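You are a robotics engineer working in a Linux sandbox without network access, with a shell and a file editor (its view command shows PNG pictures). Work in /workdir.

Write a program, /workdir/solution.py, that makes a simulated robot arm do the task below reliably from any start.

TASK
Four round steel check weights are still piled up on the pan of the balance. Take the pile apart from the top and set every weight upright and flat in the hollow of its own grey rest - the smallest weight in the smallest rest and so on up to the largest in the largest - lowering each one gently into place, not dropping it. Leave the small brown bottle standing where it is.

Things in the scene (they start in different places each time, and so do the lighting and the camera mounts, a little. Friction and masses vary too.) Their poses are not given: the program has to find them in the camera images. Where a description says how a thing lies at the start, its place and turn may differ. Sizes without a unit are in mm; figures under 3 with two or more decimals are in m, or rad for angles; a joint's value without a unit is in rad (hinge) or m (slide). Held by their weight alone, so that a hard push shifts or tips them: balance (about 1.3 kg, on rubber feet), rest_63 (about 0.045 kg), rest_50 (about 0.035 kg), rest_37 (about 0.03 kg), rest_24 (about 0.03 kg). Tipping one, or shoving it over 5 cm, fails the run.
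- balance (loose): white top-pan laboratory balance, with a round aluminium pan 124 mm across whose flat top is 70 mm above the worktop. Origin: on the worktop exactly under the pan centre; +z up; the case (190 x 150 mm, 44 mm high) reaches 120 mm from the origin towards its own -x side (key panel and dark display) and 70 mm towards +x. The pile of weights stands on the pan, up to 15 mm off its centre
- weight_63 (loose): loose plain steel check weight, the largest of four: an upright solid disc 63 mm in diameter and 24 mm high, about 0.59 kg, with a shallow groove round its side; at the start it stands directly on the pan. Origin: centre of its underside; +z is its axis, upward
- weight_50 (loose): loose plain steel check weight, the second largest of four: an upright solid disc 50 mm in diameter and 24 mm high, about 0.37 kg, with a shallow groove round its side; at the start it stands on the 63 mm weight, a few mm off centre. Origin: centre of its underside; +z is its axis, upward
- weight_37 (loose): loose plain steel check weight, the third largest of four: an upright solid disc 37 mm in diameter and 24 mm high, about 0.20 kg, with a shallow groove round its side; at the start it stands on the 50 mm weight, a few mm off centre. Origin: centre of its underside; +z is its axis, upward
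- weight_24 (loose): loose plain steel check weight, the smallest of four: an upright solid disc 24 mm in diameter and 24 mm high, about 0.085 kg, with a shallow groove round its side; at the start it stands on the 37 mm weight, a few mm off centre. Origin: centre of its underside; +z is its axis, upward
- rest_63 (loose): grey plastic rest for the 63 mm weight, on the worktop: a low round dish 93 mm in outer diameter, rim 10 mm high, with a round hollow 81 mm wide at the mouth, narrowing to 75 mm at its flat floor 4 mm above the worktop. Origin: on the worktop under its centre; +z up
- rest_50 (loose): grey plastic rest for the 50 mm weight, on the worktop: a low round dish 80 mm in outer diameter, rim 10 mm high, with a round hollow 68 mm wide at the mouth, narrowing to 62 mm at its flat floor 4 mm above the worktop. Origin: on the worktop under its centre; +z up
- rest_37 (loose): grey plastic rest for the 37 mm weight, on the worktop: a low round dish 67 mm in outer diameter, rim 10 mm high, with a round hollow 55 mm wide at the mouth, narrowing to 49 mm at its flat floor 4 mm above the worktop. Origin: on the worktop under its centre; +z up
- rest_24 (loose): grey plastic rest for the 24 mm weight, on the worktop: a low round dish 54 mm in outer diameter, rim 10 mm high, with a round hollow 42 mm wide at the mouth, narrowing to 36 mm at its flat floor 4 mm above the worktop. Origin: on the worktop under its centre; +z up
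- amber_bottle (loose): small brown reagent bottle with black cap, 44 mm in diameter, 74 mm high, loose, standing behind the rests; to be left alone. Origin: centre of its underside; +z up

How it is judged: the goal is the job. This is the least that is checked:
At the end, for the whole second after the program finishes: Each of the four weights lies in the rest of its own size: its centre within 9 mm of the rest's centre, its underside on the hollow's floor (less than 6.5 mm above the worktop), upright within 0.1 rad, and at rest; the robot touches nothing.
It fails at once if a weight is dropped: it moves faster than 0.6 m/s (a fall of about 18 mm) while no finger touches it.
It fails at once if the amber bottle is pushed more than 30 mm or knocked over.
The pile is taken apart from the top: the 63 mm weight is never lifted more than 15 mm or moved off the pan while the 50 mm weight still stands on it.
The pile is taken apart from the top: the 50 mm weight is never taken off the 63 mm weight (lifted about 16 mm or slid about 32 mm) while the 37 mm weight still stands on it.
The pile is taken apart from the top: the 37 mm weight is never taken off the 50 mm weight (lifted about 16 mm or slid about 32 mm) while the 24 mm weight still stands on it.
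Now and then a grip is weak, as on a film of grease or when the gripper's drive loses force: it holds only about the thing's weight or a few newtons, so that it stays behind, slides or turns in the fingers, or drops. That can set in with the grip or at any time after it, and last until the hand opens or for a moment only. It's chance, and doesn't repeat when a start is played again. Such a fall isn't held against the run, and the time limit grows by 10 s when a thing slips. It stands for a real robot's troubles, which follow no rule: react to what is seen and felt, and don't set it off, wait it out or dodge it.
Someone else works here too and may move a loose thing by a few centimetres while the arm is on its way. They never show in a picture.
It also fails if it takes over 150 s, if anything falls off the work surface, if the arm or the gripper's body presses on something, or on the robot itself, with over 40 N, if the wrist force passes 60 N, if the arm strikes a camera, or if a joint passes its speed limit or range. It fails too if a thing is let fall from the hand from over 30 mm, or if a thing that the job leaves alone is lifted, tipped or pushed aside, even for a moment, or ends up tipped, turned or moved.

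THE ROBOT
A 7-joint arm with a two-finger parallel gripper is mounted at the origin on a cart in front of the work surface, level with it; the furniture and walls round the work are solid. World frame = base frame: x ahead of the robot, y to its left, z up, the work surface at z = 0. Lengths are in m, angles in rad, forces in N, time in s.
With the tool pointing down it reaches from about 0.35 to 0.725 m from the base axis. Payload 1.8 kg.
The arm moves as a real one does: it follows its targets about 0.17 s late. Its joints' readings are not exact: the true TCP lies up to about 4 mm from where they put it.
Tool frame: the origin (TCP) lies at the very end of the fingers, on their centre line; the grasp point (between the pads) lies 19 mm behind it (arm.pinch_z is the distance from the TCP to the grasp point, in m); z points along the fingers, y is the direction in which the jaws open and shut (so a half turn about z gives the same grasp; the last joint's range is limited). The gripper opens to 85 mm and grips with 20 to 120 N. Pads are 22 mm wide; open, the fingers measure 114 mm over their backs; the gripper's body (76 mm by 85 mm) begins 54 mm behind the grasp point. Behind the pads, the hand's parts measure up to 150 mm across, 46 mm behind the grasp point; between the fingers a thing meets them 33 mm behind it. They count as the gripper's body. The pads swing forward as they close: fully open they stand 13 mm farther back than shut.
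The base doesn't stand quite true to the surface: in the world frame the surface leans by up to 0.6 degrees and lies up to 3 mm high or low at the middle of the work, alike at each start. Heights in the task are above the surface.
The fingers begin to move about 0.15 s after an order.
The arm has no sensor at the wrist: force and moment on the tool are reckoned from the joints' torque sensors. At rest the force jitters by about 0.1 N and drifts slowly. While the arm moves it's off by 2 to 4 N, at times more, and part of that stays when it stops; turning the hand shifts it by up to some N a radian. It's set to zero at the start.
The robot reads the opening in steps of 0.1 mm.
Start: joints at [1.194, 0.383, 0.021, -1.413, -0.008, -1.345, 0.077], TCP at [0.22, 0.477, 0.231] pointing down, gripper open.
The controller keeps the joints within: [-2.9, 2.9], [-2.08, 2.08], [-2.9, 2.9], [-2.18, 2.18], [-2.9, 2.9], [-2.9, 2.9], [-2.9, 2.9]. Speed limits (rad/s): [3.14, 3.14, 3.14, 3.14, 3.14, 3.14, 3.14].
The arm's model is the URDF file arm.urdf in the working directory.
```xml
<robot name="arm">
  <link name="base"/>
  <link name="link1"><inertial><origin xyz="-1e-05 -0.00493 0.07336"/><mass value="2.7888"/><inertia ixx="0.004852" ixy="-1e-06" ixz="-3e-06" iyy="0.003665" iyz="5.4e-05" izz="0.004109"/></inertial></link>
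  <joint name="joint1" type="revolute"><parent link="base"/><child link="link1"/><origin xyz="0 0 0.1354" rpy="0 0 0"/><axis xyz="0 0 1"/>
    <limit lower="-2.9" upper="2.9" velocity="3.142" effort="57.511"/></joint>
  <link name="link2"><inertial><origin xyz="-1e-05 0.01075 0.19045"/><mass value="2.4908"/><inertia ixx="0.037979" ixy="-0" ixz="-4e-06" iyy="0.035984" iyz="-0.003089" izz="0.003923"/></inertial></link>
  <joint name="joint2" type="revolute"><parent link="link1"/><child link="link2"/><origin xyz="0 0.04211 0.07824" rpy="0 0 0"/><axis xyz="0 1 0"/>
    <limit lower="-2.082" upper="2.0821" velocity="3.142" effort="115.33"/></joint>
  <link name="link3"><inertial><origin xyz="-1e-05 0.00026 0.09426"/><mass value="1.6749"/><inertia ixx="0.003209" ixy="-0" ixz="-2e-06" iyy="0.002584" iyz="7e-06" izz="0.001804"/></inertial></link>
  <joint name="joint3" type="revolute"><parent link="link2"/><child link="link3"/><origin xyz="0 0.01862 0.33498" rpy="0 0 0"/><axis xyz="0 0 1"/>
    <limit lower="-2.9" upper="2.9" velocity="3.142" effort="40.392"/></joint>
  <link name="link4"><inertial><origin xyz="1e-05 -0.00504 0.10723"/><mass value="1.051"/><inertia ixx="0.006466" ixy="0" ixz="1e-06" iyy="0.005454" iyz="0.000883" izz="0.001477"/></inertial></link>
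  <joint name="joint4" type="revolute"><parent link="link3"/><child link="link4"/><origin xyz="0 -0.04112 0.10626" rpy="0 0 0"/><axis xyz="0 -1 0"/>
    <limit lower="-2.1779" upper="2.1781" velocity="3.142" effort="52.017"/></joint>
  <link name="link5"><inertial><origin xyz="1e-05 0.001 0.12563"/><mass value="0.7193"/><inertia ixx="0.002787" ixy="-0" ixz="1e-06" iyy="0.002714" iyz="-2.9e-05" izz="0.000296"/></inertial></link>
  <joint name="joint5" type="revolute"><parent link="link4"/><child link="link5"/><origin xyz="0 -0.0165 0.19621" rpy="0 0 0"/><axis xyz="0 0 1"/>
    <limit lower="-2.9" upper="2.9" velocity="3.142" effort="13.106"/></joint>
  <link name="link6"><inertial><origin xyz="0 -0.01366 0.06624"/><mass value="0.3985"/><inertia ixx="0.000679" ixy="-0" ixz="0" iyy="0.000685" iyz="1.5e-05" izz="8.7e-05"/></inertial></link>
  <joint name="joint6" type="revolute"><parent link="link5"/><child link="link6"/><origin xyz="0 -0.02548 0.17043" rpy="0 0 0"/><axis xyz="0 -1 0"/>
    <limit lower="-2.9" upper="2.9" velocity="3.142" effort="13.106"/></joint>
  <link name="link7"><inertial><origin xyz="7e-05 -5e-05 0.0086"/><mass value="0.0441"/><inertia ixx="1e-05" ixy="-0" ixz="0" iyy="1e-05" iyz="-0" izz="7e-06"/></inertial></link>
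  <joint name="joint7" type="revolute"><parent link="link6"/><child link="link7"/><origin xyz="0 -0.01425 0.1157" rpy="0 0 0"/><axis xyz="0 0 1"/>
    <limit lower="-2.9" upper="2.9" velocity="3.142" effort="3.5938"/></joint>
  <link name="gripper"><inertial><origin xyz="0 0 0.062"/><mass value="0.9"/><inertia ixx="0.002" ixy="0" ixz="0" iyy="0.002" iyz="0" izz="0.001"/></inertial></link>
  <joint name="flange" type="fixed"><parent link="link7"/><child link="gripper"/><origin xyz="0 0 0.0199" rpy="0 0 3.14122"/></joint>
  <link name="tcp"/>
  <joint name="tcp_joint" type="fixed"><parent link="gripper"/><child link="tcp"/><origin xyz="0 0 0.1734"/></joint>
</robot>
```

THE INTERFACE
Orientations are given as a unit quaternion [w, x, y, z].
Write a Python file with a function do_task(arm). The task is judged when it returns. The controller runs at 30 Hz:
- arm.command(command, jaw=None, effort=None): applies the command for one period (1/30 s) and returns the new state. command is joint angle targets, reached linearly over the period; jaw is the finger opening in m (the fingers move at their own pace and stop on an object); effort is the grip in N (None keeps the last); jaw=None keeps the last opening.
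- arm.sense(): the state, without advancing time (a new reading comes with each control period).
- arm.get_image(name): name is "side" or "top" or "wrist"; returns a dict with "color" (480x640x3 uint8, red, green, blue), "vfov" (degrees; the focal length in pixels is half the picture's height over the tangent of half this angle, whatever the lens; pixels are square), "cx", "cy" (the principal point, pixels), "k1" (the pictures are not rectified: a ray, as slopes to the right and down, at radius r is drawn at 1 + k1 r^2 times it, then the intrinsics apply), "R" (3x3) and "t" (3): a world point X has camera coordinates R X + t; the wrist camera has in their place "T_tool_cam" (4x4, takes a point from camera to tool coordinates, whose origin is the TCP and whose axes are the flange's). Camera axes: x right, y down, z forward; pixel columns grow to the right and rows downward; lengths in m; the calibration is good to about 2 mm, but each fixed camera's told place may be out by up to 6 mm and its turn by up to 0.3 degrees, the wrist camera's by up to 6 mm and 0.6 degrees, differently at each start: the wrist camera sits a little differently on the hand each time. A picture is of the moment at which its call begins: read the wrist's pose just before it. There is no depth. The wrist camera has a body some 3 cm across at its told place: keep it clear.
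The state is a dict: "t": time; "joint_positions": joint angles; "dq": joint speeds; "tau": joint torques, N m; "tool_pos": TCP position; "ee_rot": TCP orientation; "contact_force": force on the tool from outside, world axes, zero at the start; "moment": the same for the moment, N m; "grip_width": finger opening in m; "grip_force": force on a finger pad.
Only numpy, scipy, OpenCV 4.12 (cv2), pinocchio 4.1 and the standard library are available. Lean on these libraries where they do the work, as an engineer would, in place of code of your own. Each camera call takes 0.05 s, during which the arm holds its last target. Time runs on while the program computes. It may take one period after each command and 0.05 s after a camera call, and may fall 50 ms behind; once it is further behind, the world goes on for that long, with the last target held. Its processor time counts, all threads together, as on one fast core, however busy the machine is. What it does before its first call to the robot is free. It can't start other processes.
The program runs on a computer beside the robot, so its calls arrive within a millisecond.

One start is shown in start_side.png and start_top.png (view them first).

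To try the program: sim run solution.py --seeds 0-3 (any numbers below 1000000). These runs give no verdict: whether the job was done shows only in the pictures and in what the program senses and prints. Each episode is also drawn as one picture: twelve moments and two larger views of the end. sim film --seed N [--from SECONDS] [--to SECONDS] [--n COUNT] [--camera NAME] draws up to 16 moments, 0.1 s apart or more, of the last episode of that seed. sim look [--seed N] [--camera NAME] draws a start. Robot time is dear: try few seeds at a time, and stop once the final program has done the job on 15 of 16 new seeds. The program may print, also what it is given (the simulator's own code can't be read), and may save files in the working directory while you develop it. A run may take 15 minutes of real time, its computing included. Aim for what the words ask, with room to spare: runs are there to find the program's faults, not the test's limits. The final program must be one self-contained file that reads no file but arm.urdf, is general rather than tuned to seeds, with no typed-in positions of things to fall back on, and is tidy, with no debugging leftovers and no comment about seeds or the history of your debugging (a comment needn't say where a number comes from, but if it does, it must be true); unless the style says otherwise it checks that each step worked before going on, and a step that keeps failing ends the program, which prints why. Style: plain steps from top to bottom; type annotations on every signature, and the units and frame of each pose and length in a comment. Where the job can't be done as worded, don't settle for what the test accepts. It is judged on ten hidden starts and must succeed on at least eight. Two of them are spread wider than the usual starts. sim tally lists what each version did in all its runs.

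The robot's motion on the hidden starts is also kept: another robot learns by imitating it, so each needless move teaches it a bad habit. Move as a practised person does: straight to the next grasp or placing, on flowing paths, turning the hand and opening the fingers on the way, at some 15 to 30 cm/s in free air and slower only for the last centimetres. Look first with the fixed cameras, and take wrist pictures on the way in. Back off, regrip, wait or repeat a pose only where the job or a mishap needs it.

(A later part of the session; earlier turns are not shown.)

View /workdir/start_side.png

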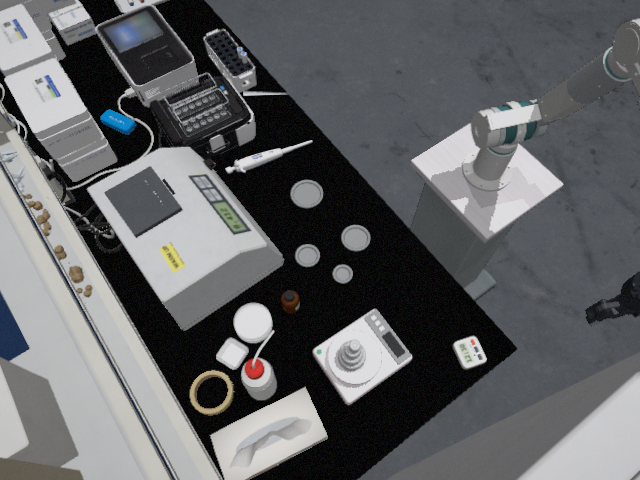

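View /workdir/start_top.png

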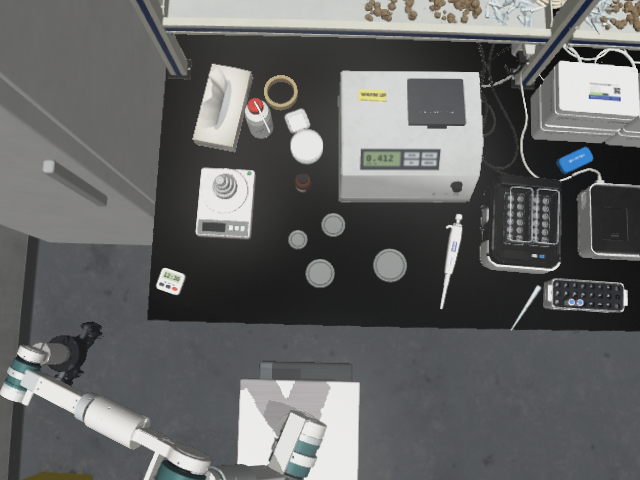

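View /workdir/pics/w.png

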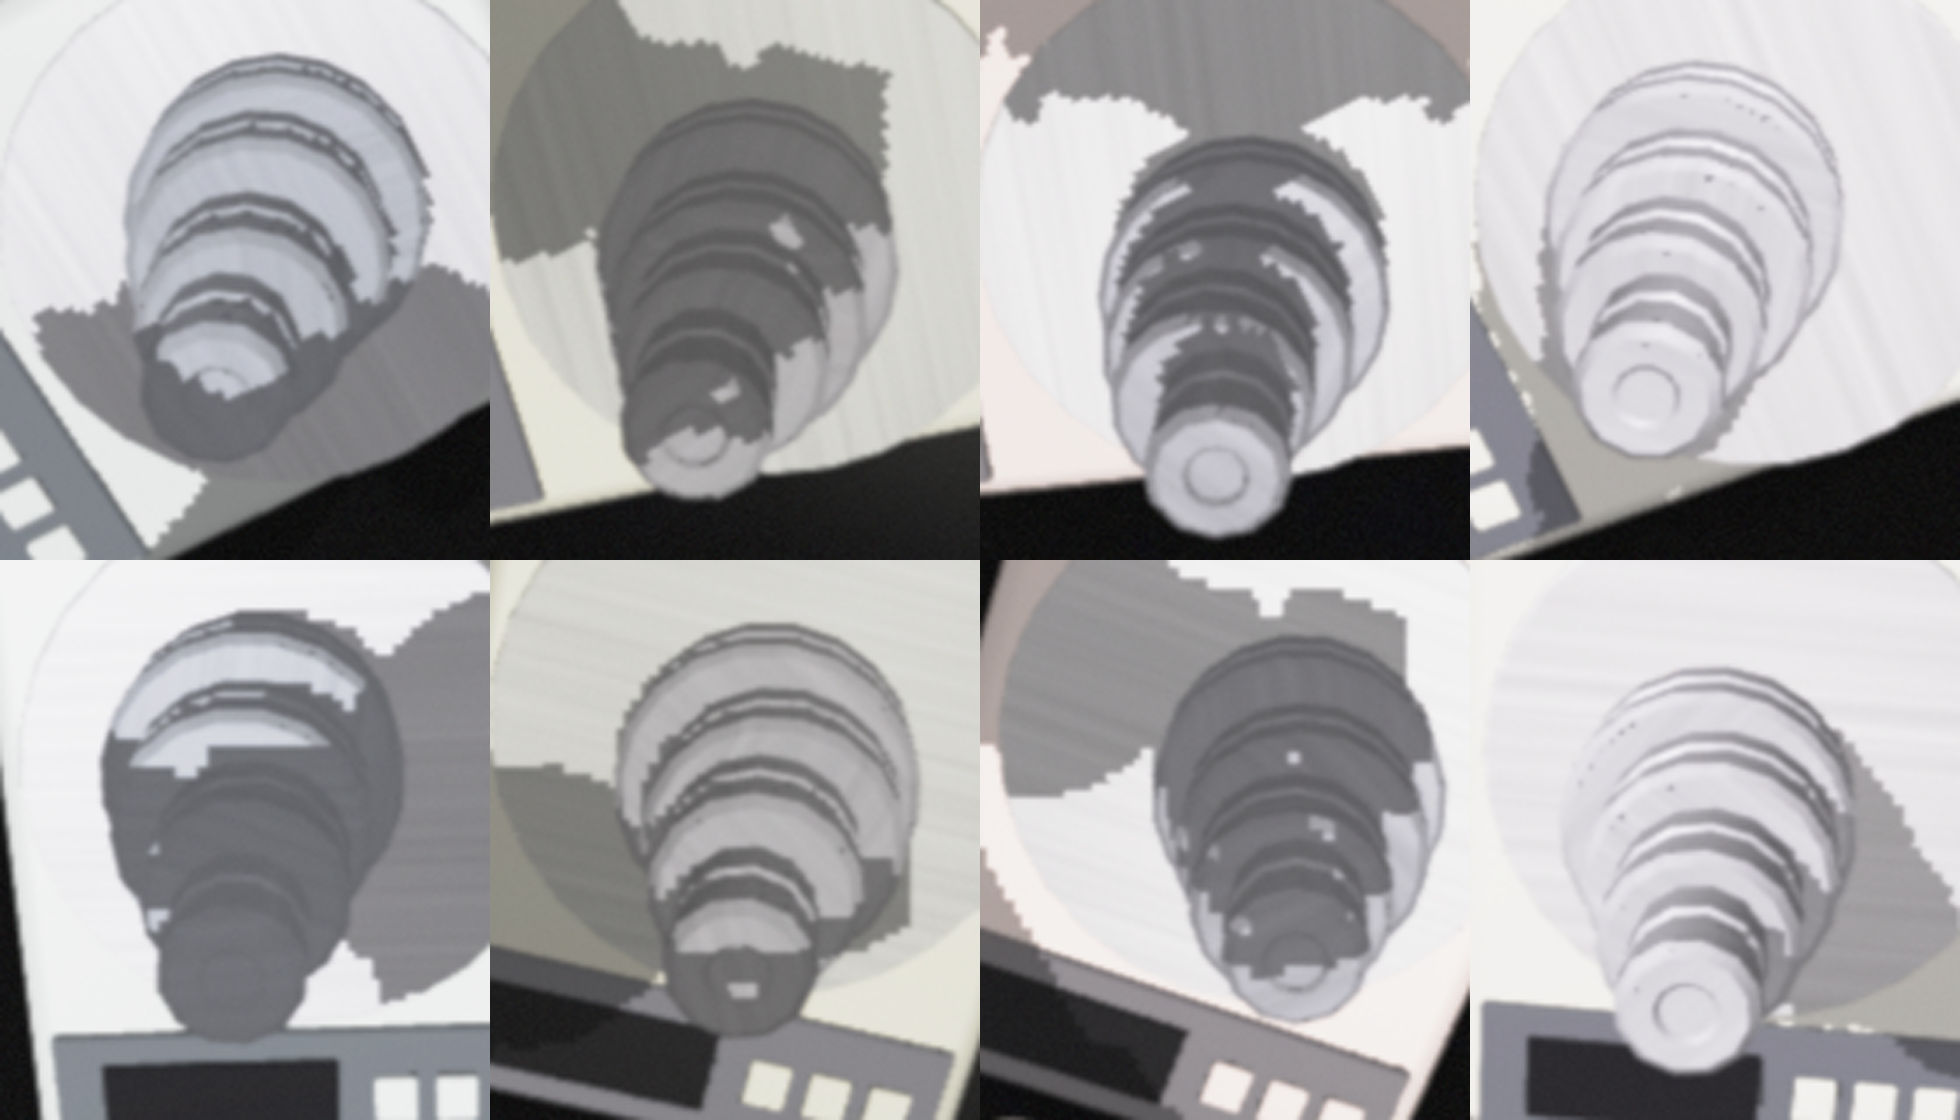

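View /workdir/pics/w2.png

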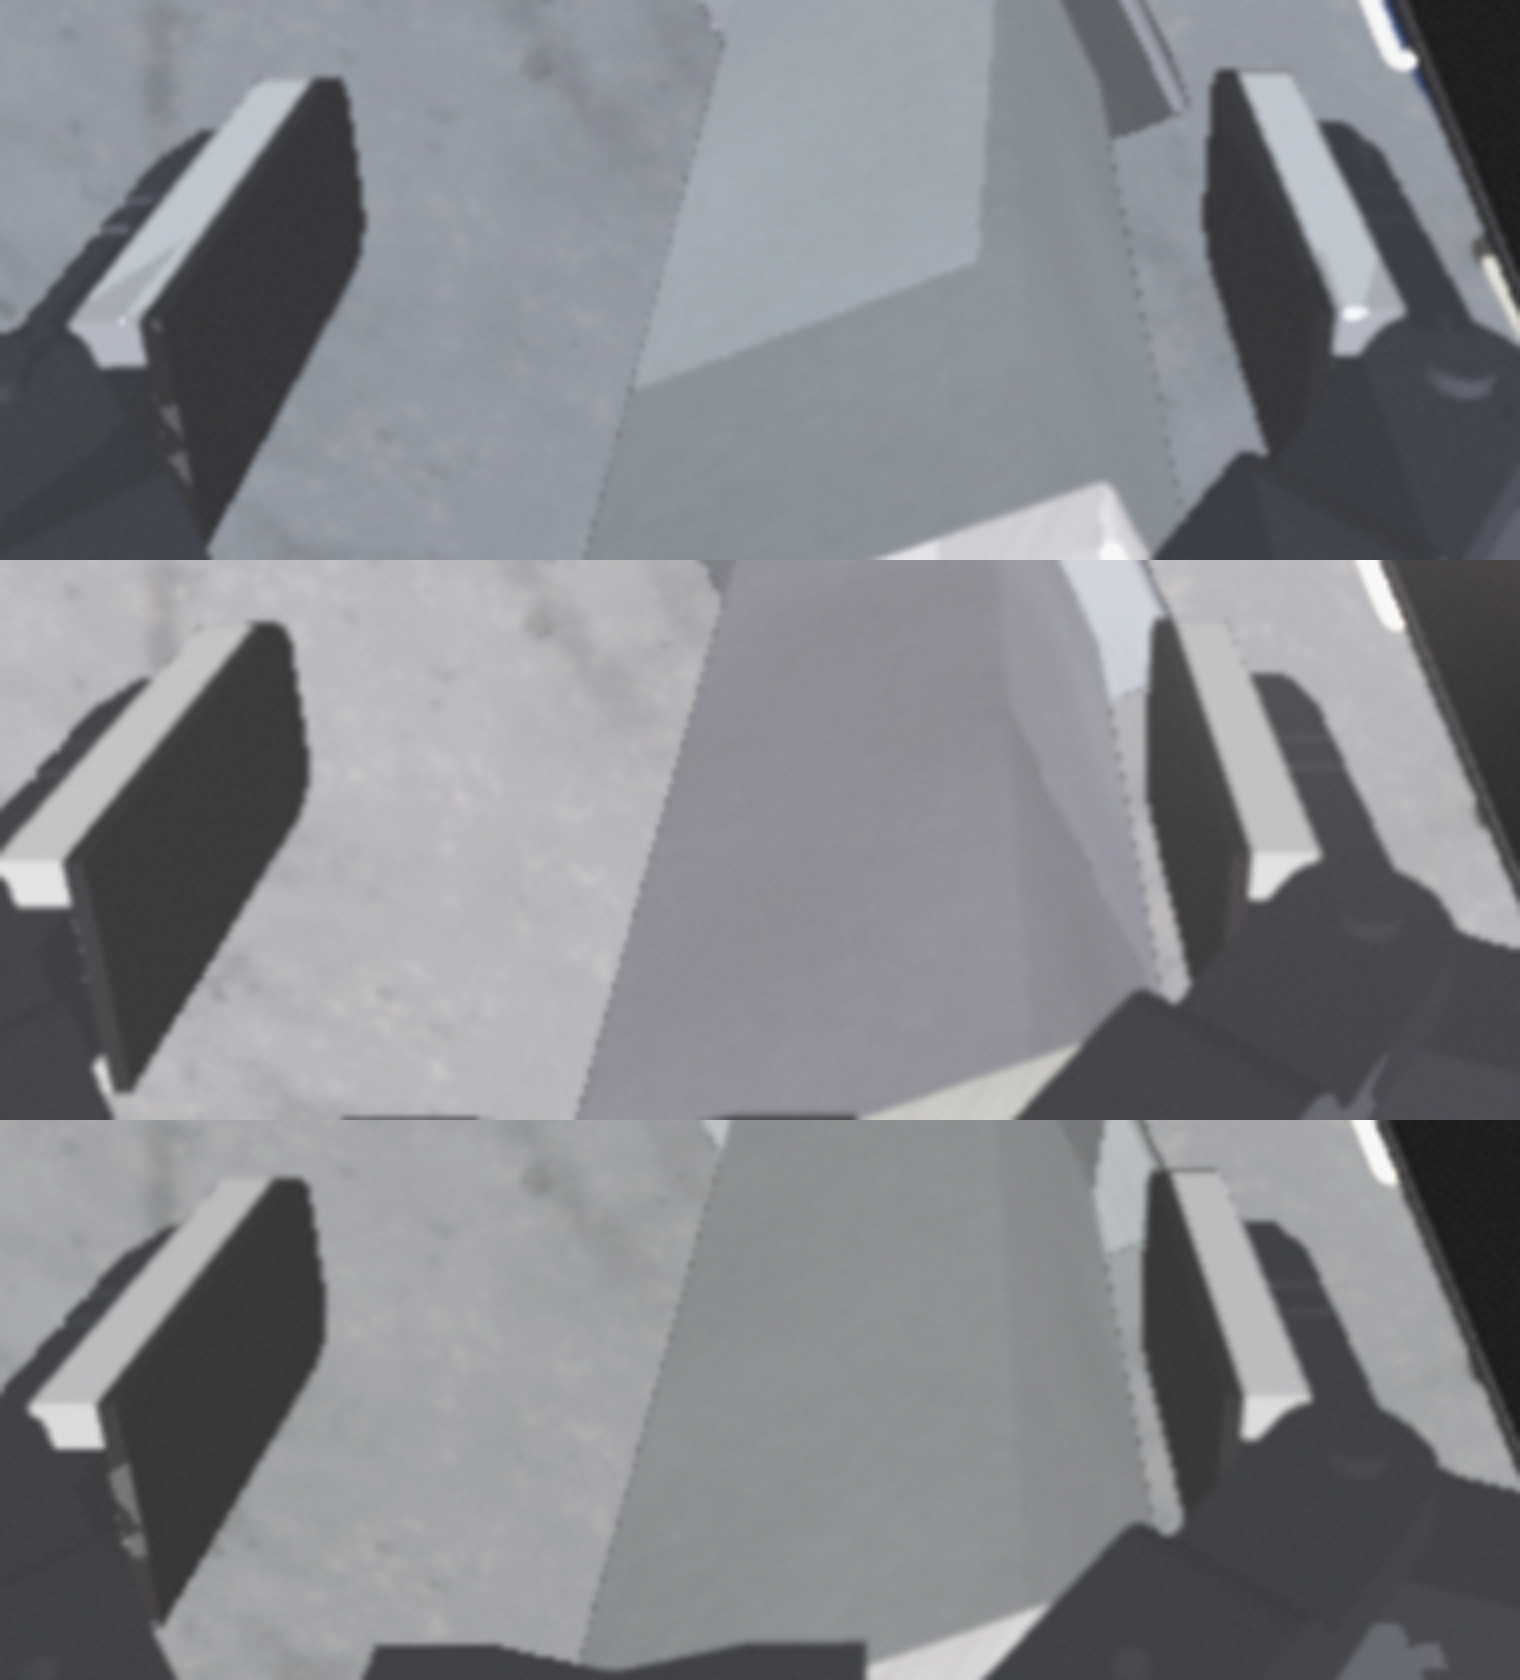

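```bash
cd /workdir; cat > per.py <<'E'
from dataclasses import dataclass
import cv2, numpy as np
from scipy.spatial.transform import Rotation
cv2.setNumThreads(1)
Array=np.ndarray
def tool_frame(state):
    T=np.eye(4); T[:3,:3]=Rotation.from_quat(np.roll(state['ee_rot'],-1)).as_matrix(); T[:3,3]=state['tool_pos']; return T
class View:
    def __init__(self,shot,pose):
        self.color=shot['color']; self.R=pose[:3,:3].astype(np.float32); self.eye=pose[:3,3].astype(np.float32)
        self.f=float(240/np.tan(np.radians(shot['vfov'])/2)); self.c=np.float32([shot['cx'],shot['cy']]); self.k1=float(shot['k1'])
        self.gray=cv2.GaussianBlur(cv2.cvtColor(self.color,cv2.COLOR_RGB2GRAY).astype(np.float32),(0,0),0.7)
        self.grad=cv2.merge([cv2.Sobel(self.gray,-1,1,0,scale=1/8),cv2.Sobel(self.gray,-1,0,1,scale=1/8)])
    def project(self,X):
        P=(np.asarray(X,np.float32)-self.eye)@self.R
        x,y=P[...,0]/P[...,2],P[...,1]/P[...,2]; s=self.f*(1+self.k1*(x*x+y*y))
        return np.stack([x*s+self.c[0],y*s+self.c[1]],-1)
    def unproject(self,uv,z):
        s=(np.array(uv)-self.c)/self.f; r=s
        for i in range(5): r=s/(1+self.k1*(r@r))
        d=self.R@np.r_[r,1]; return self.eye+d*(z-self.eye[2])/d[2]
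def fixed(shot):
    T=np.eye(4); T[:3,:3]=shot['R'].T; T[:3,3]=-shot['R'].T@shot['t']; return View(shot,T)
def sample(im,uv): return cv2.remap(im,uv.astype(np.float32),None,cv2.INTER_LINEAR)
def normals(v,P,T):
    d=v.project(P+1e-3*T)-v.project(P); d/=np.linalg.norm(d,axis=1,keepdims=True); return np.stack([d[:,1],-d[:,0]],1)
def scores(v,P,T,E,S):
    n=normals(v,P+S.mean(0),T); g=sample(v.grad,v.project(P[None].astype(np.float32)+S[:,None].astype(np.float32)))
    c=(g[...,0]*n[:,0]+g[...,1]*n[:,1])/np.sqrt(g[...,0]**2+g[...,1]**2+1.5**2)
    c=c*c*c; return np.where(E,abs(c),c).mean(1)
def offsets(v,P,T,E,reach=2.5):
    n=normals(v,P,T); o=np.arange(-reach,reach+.01,.125); uv=v.project(P)
    g=(sample(v.grad,uv[:,None]+n[:,None]*o[:,None])*n[:,None]).sum(-1); g=np.where(E[:,None],abs(g),g)
    g=cv2.blur(g,(7,1))
    k=g.argmax(1); ok=(k>0)&(k<len(o)-1)&(g.max(1)>1); return n,o[k],ok
def refine(v,P,T,E,x,sig=(1,1,1)):
    x0=x.copy(); x=x.copy(); W=np.diag(1/np.square(sig))
    for it in range(5):
        n,o,ok=offsets(v,P+x,T,E); uv=v.project(P+x)
        J=np.stack([((v.project(P+x+1e-3*a)-uv)*n).sum(1)/1e-3 for a in np.eye(3)],1)
        w=ok/(1+(o/(.6 if it>1 else 1.5))**2)
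        x+=np.linalg.solve(J.T@(J*w[:,None])+W,J.T@(w*o)+W@(x0-x))
    return x,o,ok
def grid(*ax): return np.stack(np.meshgrid(*ax,indexing='ij'),-1).reshape(-1,3)
def pad_model(w,th=.0016,hw=.011,back=.0131):
    P=[];T=[];L=[]
    for s in(-1,1):
        y=s*w/2;z=-back
        segs=[((-hw,y,z-.024),(-hw,y,z-.003)),((-hw+.003,y,z),(hw-.003,y,z)),((hw,y+s*.0003,z),(hw,y+s*(th-.0003),z)),((hw,y+s*th,z-.003),(hw,y+s*th,z-.034))]
        for i,(a,b) in enumerate(segs):
            a,b=np.array(a),np.array(b);n=4 if i==2 else 14
            P+=list(np.linspace(a,b,n));T+=[s*(b-a)/np.linalg.norm(b-a)]*n;L+=[i+(s>0)*4]*n
    return np.array(P),np.array(T),np.zeros(len(P),bool),np.array(L)
def arc(r,z,mid,half,n,bright_out):
    a=mid+np.linspace(-half,half,n); s=-1 if bright_out else 1
    return np.c_[r*np.cos(a),r*np.sin(a),np.full(n,z)],s*np.c_[-np.sin(a),np.cos(a),0*a]
E
cat > t1.py <<'E'
from per import *
import pickle,glob
np.set_printoptions(precision=2,suppress=True,linewidth=200)
D=[pickle.load(open(f,'rb')) for f in sorted(glob.glob('data/cap_*.pkl'))]
X=[];O=[]
for d in D:
    v=View(d['wrist'],d['wrist']['T_tool_cam']); P,T,E,L=pad_model(d['s']['grip_width'])
    a=np.arange(-9,9.1,1)*1e-3; S=grid(a,a,a); s=scores(v,P,T,E,S)
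    x,o,ok=refine(v,P,T,E,S[s.argmax()]); X.append(x);O.append([np.median(o[L==i]) for i in range(8)])
    print(s.max(),s.min(),S[s.argmax()]*1e3,x*1e3,ok.mean(),np.array(O[-1]))
print(np.mean(X,0)*1e3,np.mean(O,0))
v=fixed(D[0]['side'])
for z in(-.75,-.9): print([v.unproject(u,z) for u in((430,478),(640,340))])
v=fixed(D[0]['top']);print([v.unproject(u,0) for u in((0,232),(155,253))])
E
python3 t1.py
```

```text
0.9638085 -0.36526564 [-6.  3. -3.] [-4.83  3.03 -2.9 ] 0.9130434782608695 [-0.25 -0.12 -2.5  -0.38 -0.56  0.69 -2.5   0.06]
0.95955133 -0.3281148 [-5. -3. -3.] [-4.02 -2.96 -1.78] 0.9130434782608695 [-0.38  0.   -2.5  -0.12 -0.5   0.25 -2.5  -0.12]
0.9607281 -0.4477331 [-6.  2. -2.] [-5.99  1.76  0.31] 0.9130434782608695 [-0.75  0.19 -2.5  -0.12 -0.12 -0.5  -2.5  -0.5 ]
0.96541846 -0.34848598 [-2.  1. -4.] [-1.12  1.27 -3.25] 0.9130434782608695 [-0.38 -0.06 -2.5  -0.25 -0.5   0.25 -2.5  -0.12]
0.94540256 -0.39985904 [-2.  1.  4.] [-0.93  1.17  4.01] 0.9130434782608695 [-0.12 -0.12 -2.5  -0.25 -0.62  0.38 -2.5  -0.12]
0.9367911 -0.4553729 [2. 3. 1.] [2.51 2.44 2.27] 0.9130434782608695 [-0.75  0.12 -2.5   0.   -0.19 -0.25 -2.5  -0.38]
0.9693389 -0.3976532 [-2.  3. -7.] [-1.65  2.92 -5.07] 0.9130434782608695 [-0.31 -0.06 -2.5  -0.25 -0.5   0.25 -2.5  -0.19]
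0.96088713 -0.35879064 [-3. -1. -2.] [-1.88 -0.59 -1.98] 0.9130434782608695 [-0.19  0.   -2.5  -0.25 -0.62  0.06 -2.5  -0.25]
0.9546361 -0.37353936 [-3. -1. -4.] [-2.9  -1.31 -4.31] 0.8043478260869565 [-0.5   2.5  -0.5  -0.25 -0.5   0.44 -2.5   0.  ]
0.9628245 -0.36284974 [-2.  3. -3.] [-1.59  3.43 -1.96] 0.9130434782608695 [-0.38  0.   -2.5  -0.19 -0.38 -0.06 -2.5  -0.38]
0.95401007 -0.3334404 [-6. -3.  1.] [-5.37 -2.68  1.86] 0.9130434782608695 [-0.31 -0.12 -2.5  -0.25 -0.44  0.38 -2.5  -0.12]
0.96338356 -0.4199612 [-7.  3.  0.] [-6.42  2.65  1.52] 0.9130434782608695 [-0.5   0.38 -2.5  -0.06 -0.25 -0.38 -2.5  -0.62]
[-2.85  0.93 -0.94] [-0.4   0.22 -2.33 -0.2  -0.43  0.12 -2.5  -0.23]
[array([ 0.52,  0.53, -0.75]), array([-0.45,  0.64, -0.75])]
[array([ 0.49,  0.54, -0.9 ]), array([-0.55,  0.65, -0.9 ])]
[array([0.56, 0.86, 0.  ]), array([0.5 , 0.42, 0.  ])]
```

```bash
cd /workdir; cat > t2.py <<'E'
from per import *
import pickle,glob
np.set_printoptions(precision=2,suppress=True,linewidth=200)
E_=[pickle.load(open(f,'rb')) for f in sorted(glob.glob('data/ex_*.pkl'))]
def draw(v,pts,box,k):
    x0,y0,x1,y1=box; im=cv2.resize(np.ascontiguousarray(v.color[y0:y1,x0:x1,::-1]),None,fx=k,fy=k,interpolation=cv2.INTER_CUBIC)
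    for u in v.project(pts): cv2.circle(im,(int((u[0]-x0+.5)*k),int((u[1]-y0+.5)*k)),1,(0,0,255),-1)
    return im
if __name__=='__main__':
  R=[]
  for e in E_[:2]:
    _,s,sh=e['im'][0]; v=View(sh,sh['T_tool_cam']); P,T,E,L=pad_model(s['grip_width'])
    a=np.arange(-9,9.1,1)*1e-3; S=grid(a,a,a); sc=scores(v,P,T,E,S); x,o,ok=refine(v,P,T,E,S[sc.argmax()])
    R.append(np.hstack([draw(v,P+x,b,7) for b in((90,305,200,440),(360,305,470,440))]))
  cv2.imwrite('pics/w.png',np.vstack(R))
E
python3 t2.py
```

View /workdir/pics/w.png

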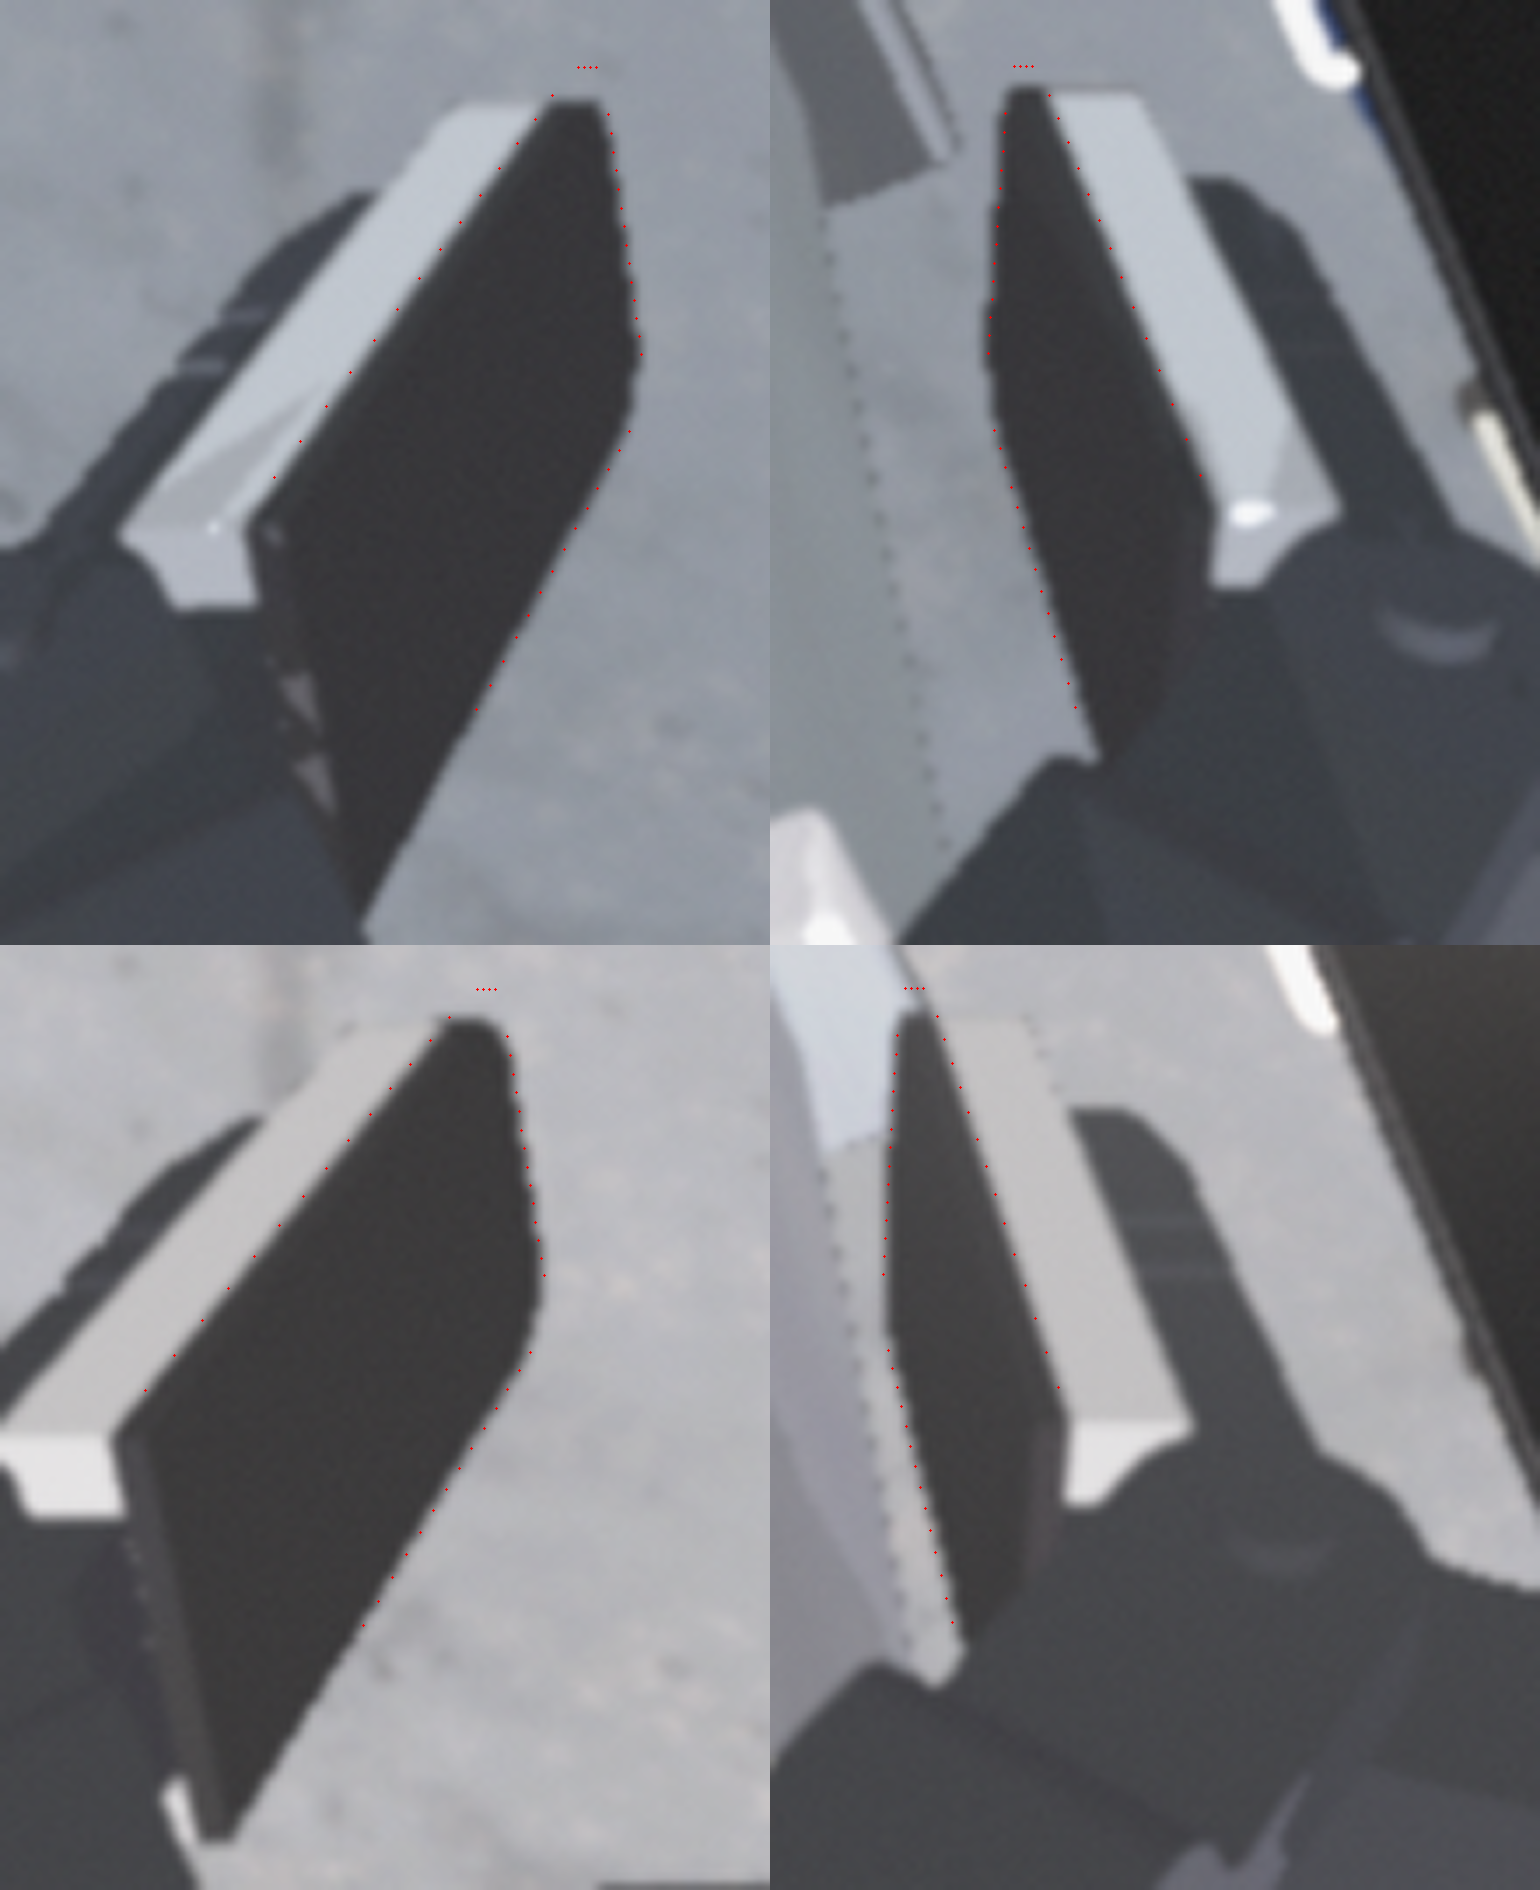

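```bash
cd /workdir; cat > t3.py <<'E'
from per import *
from t2 import draw,E_
import pickle,glob
from scipy.optimize import least_squares
np.set_printoptions(precision=2,suppress=True,linewidth=200)
D=[pickle.load(open(f,'rb')) for f in sorted(glob.glob('data/cap_*.pkl'))]
def model(w,g):
    hw,th,dy,tilt,ch=g*1e-3
    P=[];T=[];L=[]
    for s in(-1,1):
        y=s*(w/2+dy);z=-.0131
        segs=[((-hw,y,z-.024),(-hw,y,z-.004)),((-hw+.004,y,z),(hw-.003,y,z)),((hw,y+s*.0005,z),(hw,y+s*(th-.0003),z)),((hw,y+s*th,z-.003),(hw,y+s*th,z-.034))]
        for i,(a,b) in enumerate(segs):
            a,b=np.array(a),np.array(b);n=5 if i==2 else 14
            p=np.linspace(a,b,n); p[:,1]+=s*tilt*(z-p[:,2])/.0375
            P+=list(p);T+=[s*(b-a)/np.linalg.norm(b-a)]*n;L+=[i+(s>0)*4]*n
    return np.array(P),np.array(T),np.zeros(len(P),bool),np.array(L)
V=[View(d['wrist'],d['wrist']['T_tool_cam']) for d in D]; w=D[0]['s']['grip_width']
g=np.array([11,1.6,0,0,0.]); X=[]
for v in V:
    P,T,E,L=model(w,g); a=np.arange(-9,9.1,1)*1e-3; S=grid(a,a,a); X.append(np.r_[S[scores(v,P,T,E,S).argmax()]*1e3,0,0,0])
X=np.array(X)
def place(v,P,x): return Rotation.from_rotvec(np.radians(x[3:])).apply(P-v.eye)+v.eye+x[:3]*1e-3
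def pj(v,X):
    P=(X-v.eye)@v.R.astype(float); s=P[:,:2]/P[:,2:]; return s*v.f*(1+v.k1*(s*s).sum(1,keepdims=True))+v.c
for it in range(5):
    obs=[]
    for v,x in zip(V,X):
        P,T,E,L=model(w,g); P=place(v,P,x); n,o,ok=offsets(v,P,T,E,6 if it<2 else 2.5); obs.append((n,(pj(v,P)*n).sum(1)+o,ok))
    def res(p):
        P=model(w,p[:5])[0]; Y=p[5:].reshape(-1,6)
        return np.concatenate([((pj(v,place(v,P,x))*n).sum(1)-d)*ok for v,x,(n,d,ok) in zip(V,Y,obs)]+[Y[:,3:].ravel()*.5,Y[:,:3].ravel()*.03,p[4:5]])
    r=least_squares(res,np.r_[g,X.ravel()],loss='soft_l1',f_scale=.3); g=r.x[:5];X=r.x[5:].reshape(-1,6)
    print(g,np.sqrt(np.mean(r.fun**2)),X.mean(0))
print(X)
R=[]
for v,x in list(zip(V,X))[:1]:
    R.append(np.hstack([draw(v,place(v,model(w,g)[0],x),b,7) for b in((90,305,200,440),(360,305,470,440))]))
cv2.imwrite('pics/w.png',np.vstack(R))
# independent: pan circle from several yaws
for e,seed in zip(E_,(0,1,10,11)):
    T0=e['im'][0][2]['T_tool_cam']; ims=[i for i in e['im'] if i[0]=='stop'][:4]
    Tc=T0.copy(); Tc[:3,3]-=X[seed,:3]*1e-3
    for _,s,sh in ims:
        v=View(sh,tool_frame(s)@Tc); P,T=arc(.0617,0,0,np.pi,150,True); E=np.ones(150,bool)
        a=np.arange(-20,20,1)*1e-3; S=grid(a,a,[.07])+np.r_[s['tool_pos'][:2],0]; sc=scores(v,P,T,E,S)
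        print(seed,sc.max().round(2),refine(v,P,T,E,S[sc.argmax()])[0]*1e3)
E
python3 t3.py
```

View /workdir/pics/w.png

```text
[10.46  2.52  1.61  0.75  0.  ] 0.33454994812888955 [-9.16 -2.91  1.97 -0.94  1.14 -0.67]
[10.26  2.49  0.7   0.86  0.  ] 0.32959866391148906 [-8.18 -2.76 -1.23 -0.99  1.5  -0.7 ]
[10.25  2.48  0.65  0.91  0.  ] 0.348955118793198 [-8.57 -2.84 -1.74 -1.02  1.73 -0.72]
[10.27  2.49  0.71  0.9   0.  ] 0.3652503160516293 [-8.67 -2.89 -1.54 -1.03  1.73 -0.73]
[10.26  2.49  0.7   0.9   0.  ] 0.35914130563353197 [-8.68 -2.87 -1.58 -1.03  1.74 -0.72]
[[-10.5    0.81  -2.97  -0.31   1.62  -0.74]
 [-10.07  -7.5   -2.97  -1.15   1.94  -0.96]
 [-12.74  -2.18  -1.3   -1.27   2.05  -0.49]
 [ -6.49  -2.01  -3.69  -0.78   1.53  -0.72]
 [ -6.24  -2.61   3.7   -0.88   1.58  -0.91]
 [ -3.27  -0.49   1.49  -0.97   1.7   -0.26]
 [ -6.57  -0.13  -5.22  -0.71   1.27  -0.7 ]
 [ -6.68  -5.6   -2.53  -1.29   1.36  -1.11]
 [ -9.09  -5.73  -3.2   -1.56   1.87  -0.45]
 [ -8.19  -0.01  -3.24  -0.96   2.07  -0.61]
 [-11.28  -6.96   0.99  -0.96   1.84  -1.06]
 [-13.09  -2.05   0.02  -1.48   2.03  -0.68]]
0 0.59 [534.46 211.15  71.55]
0 0.73 [534.82 210.83  69.32]
0 0.73 [527.15 210.19  69.07]
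0 0.57 [536.98 204.87  68.43]
1 0.81 [684.34 189.16  68.76]
1 0.78 [684.38 189.07  68.06]
1 0.84 [675.91 193.59  69.46]
1 0.75 [684.21 181.59  68.17]
10 0.59 [587.3  292.87  70.4 ]
10 0.58 [587.56 292.51  68.69]
10 0.76 [579.4  294.47  66.26]
10 0.66 [587.06 284.25  67.42]
11 0.72 [480.97 126.67  68.8 ]
11 0.7 [480.48 127.13  68.34]
11 0.75 [470.83 132.86  68.11]
11 0.59 [478.51 117.06  66.34]
```

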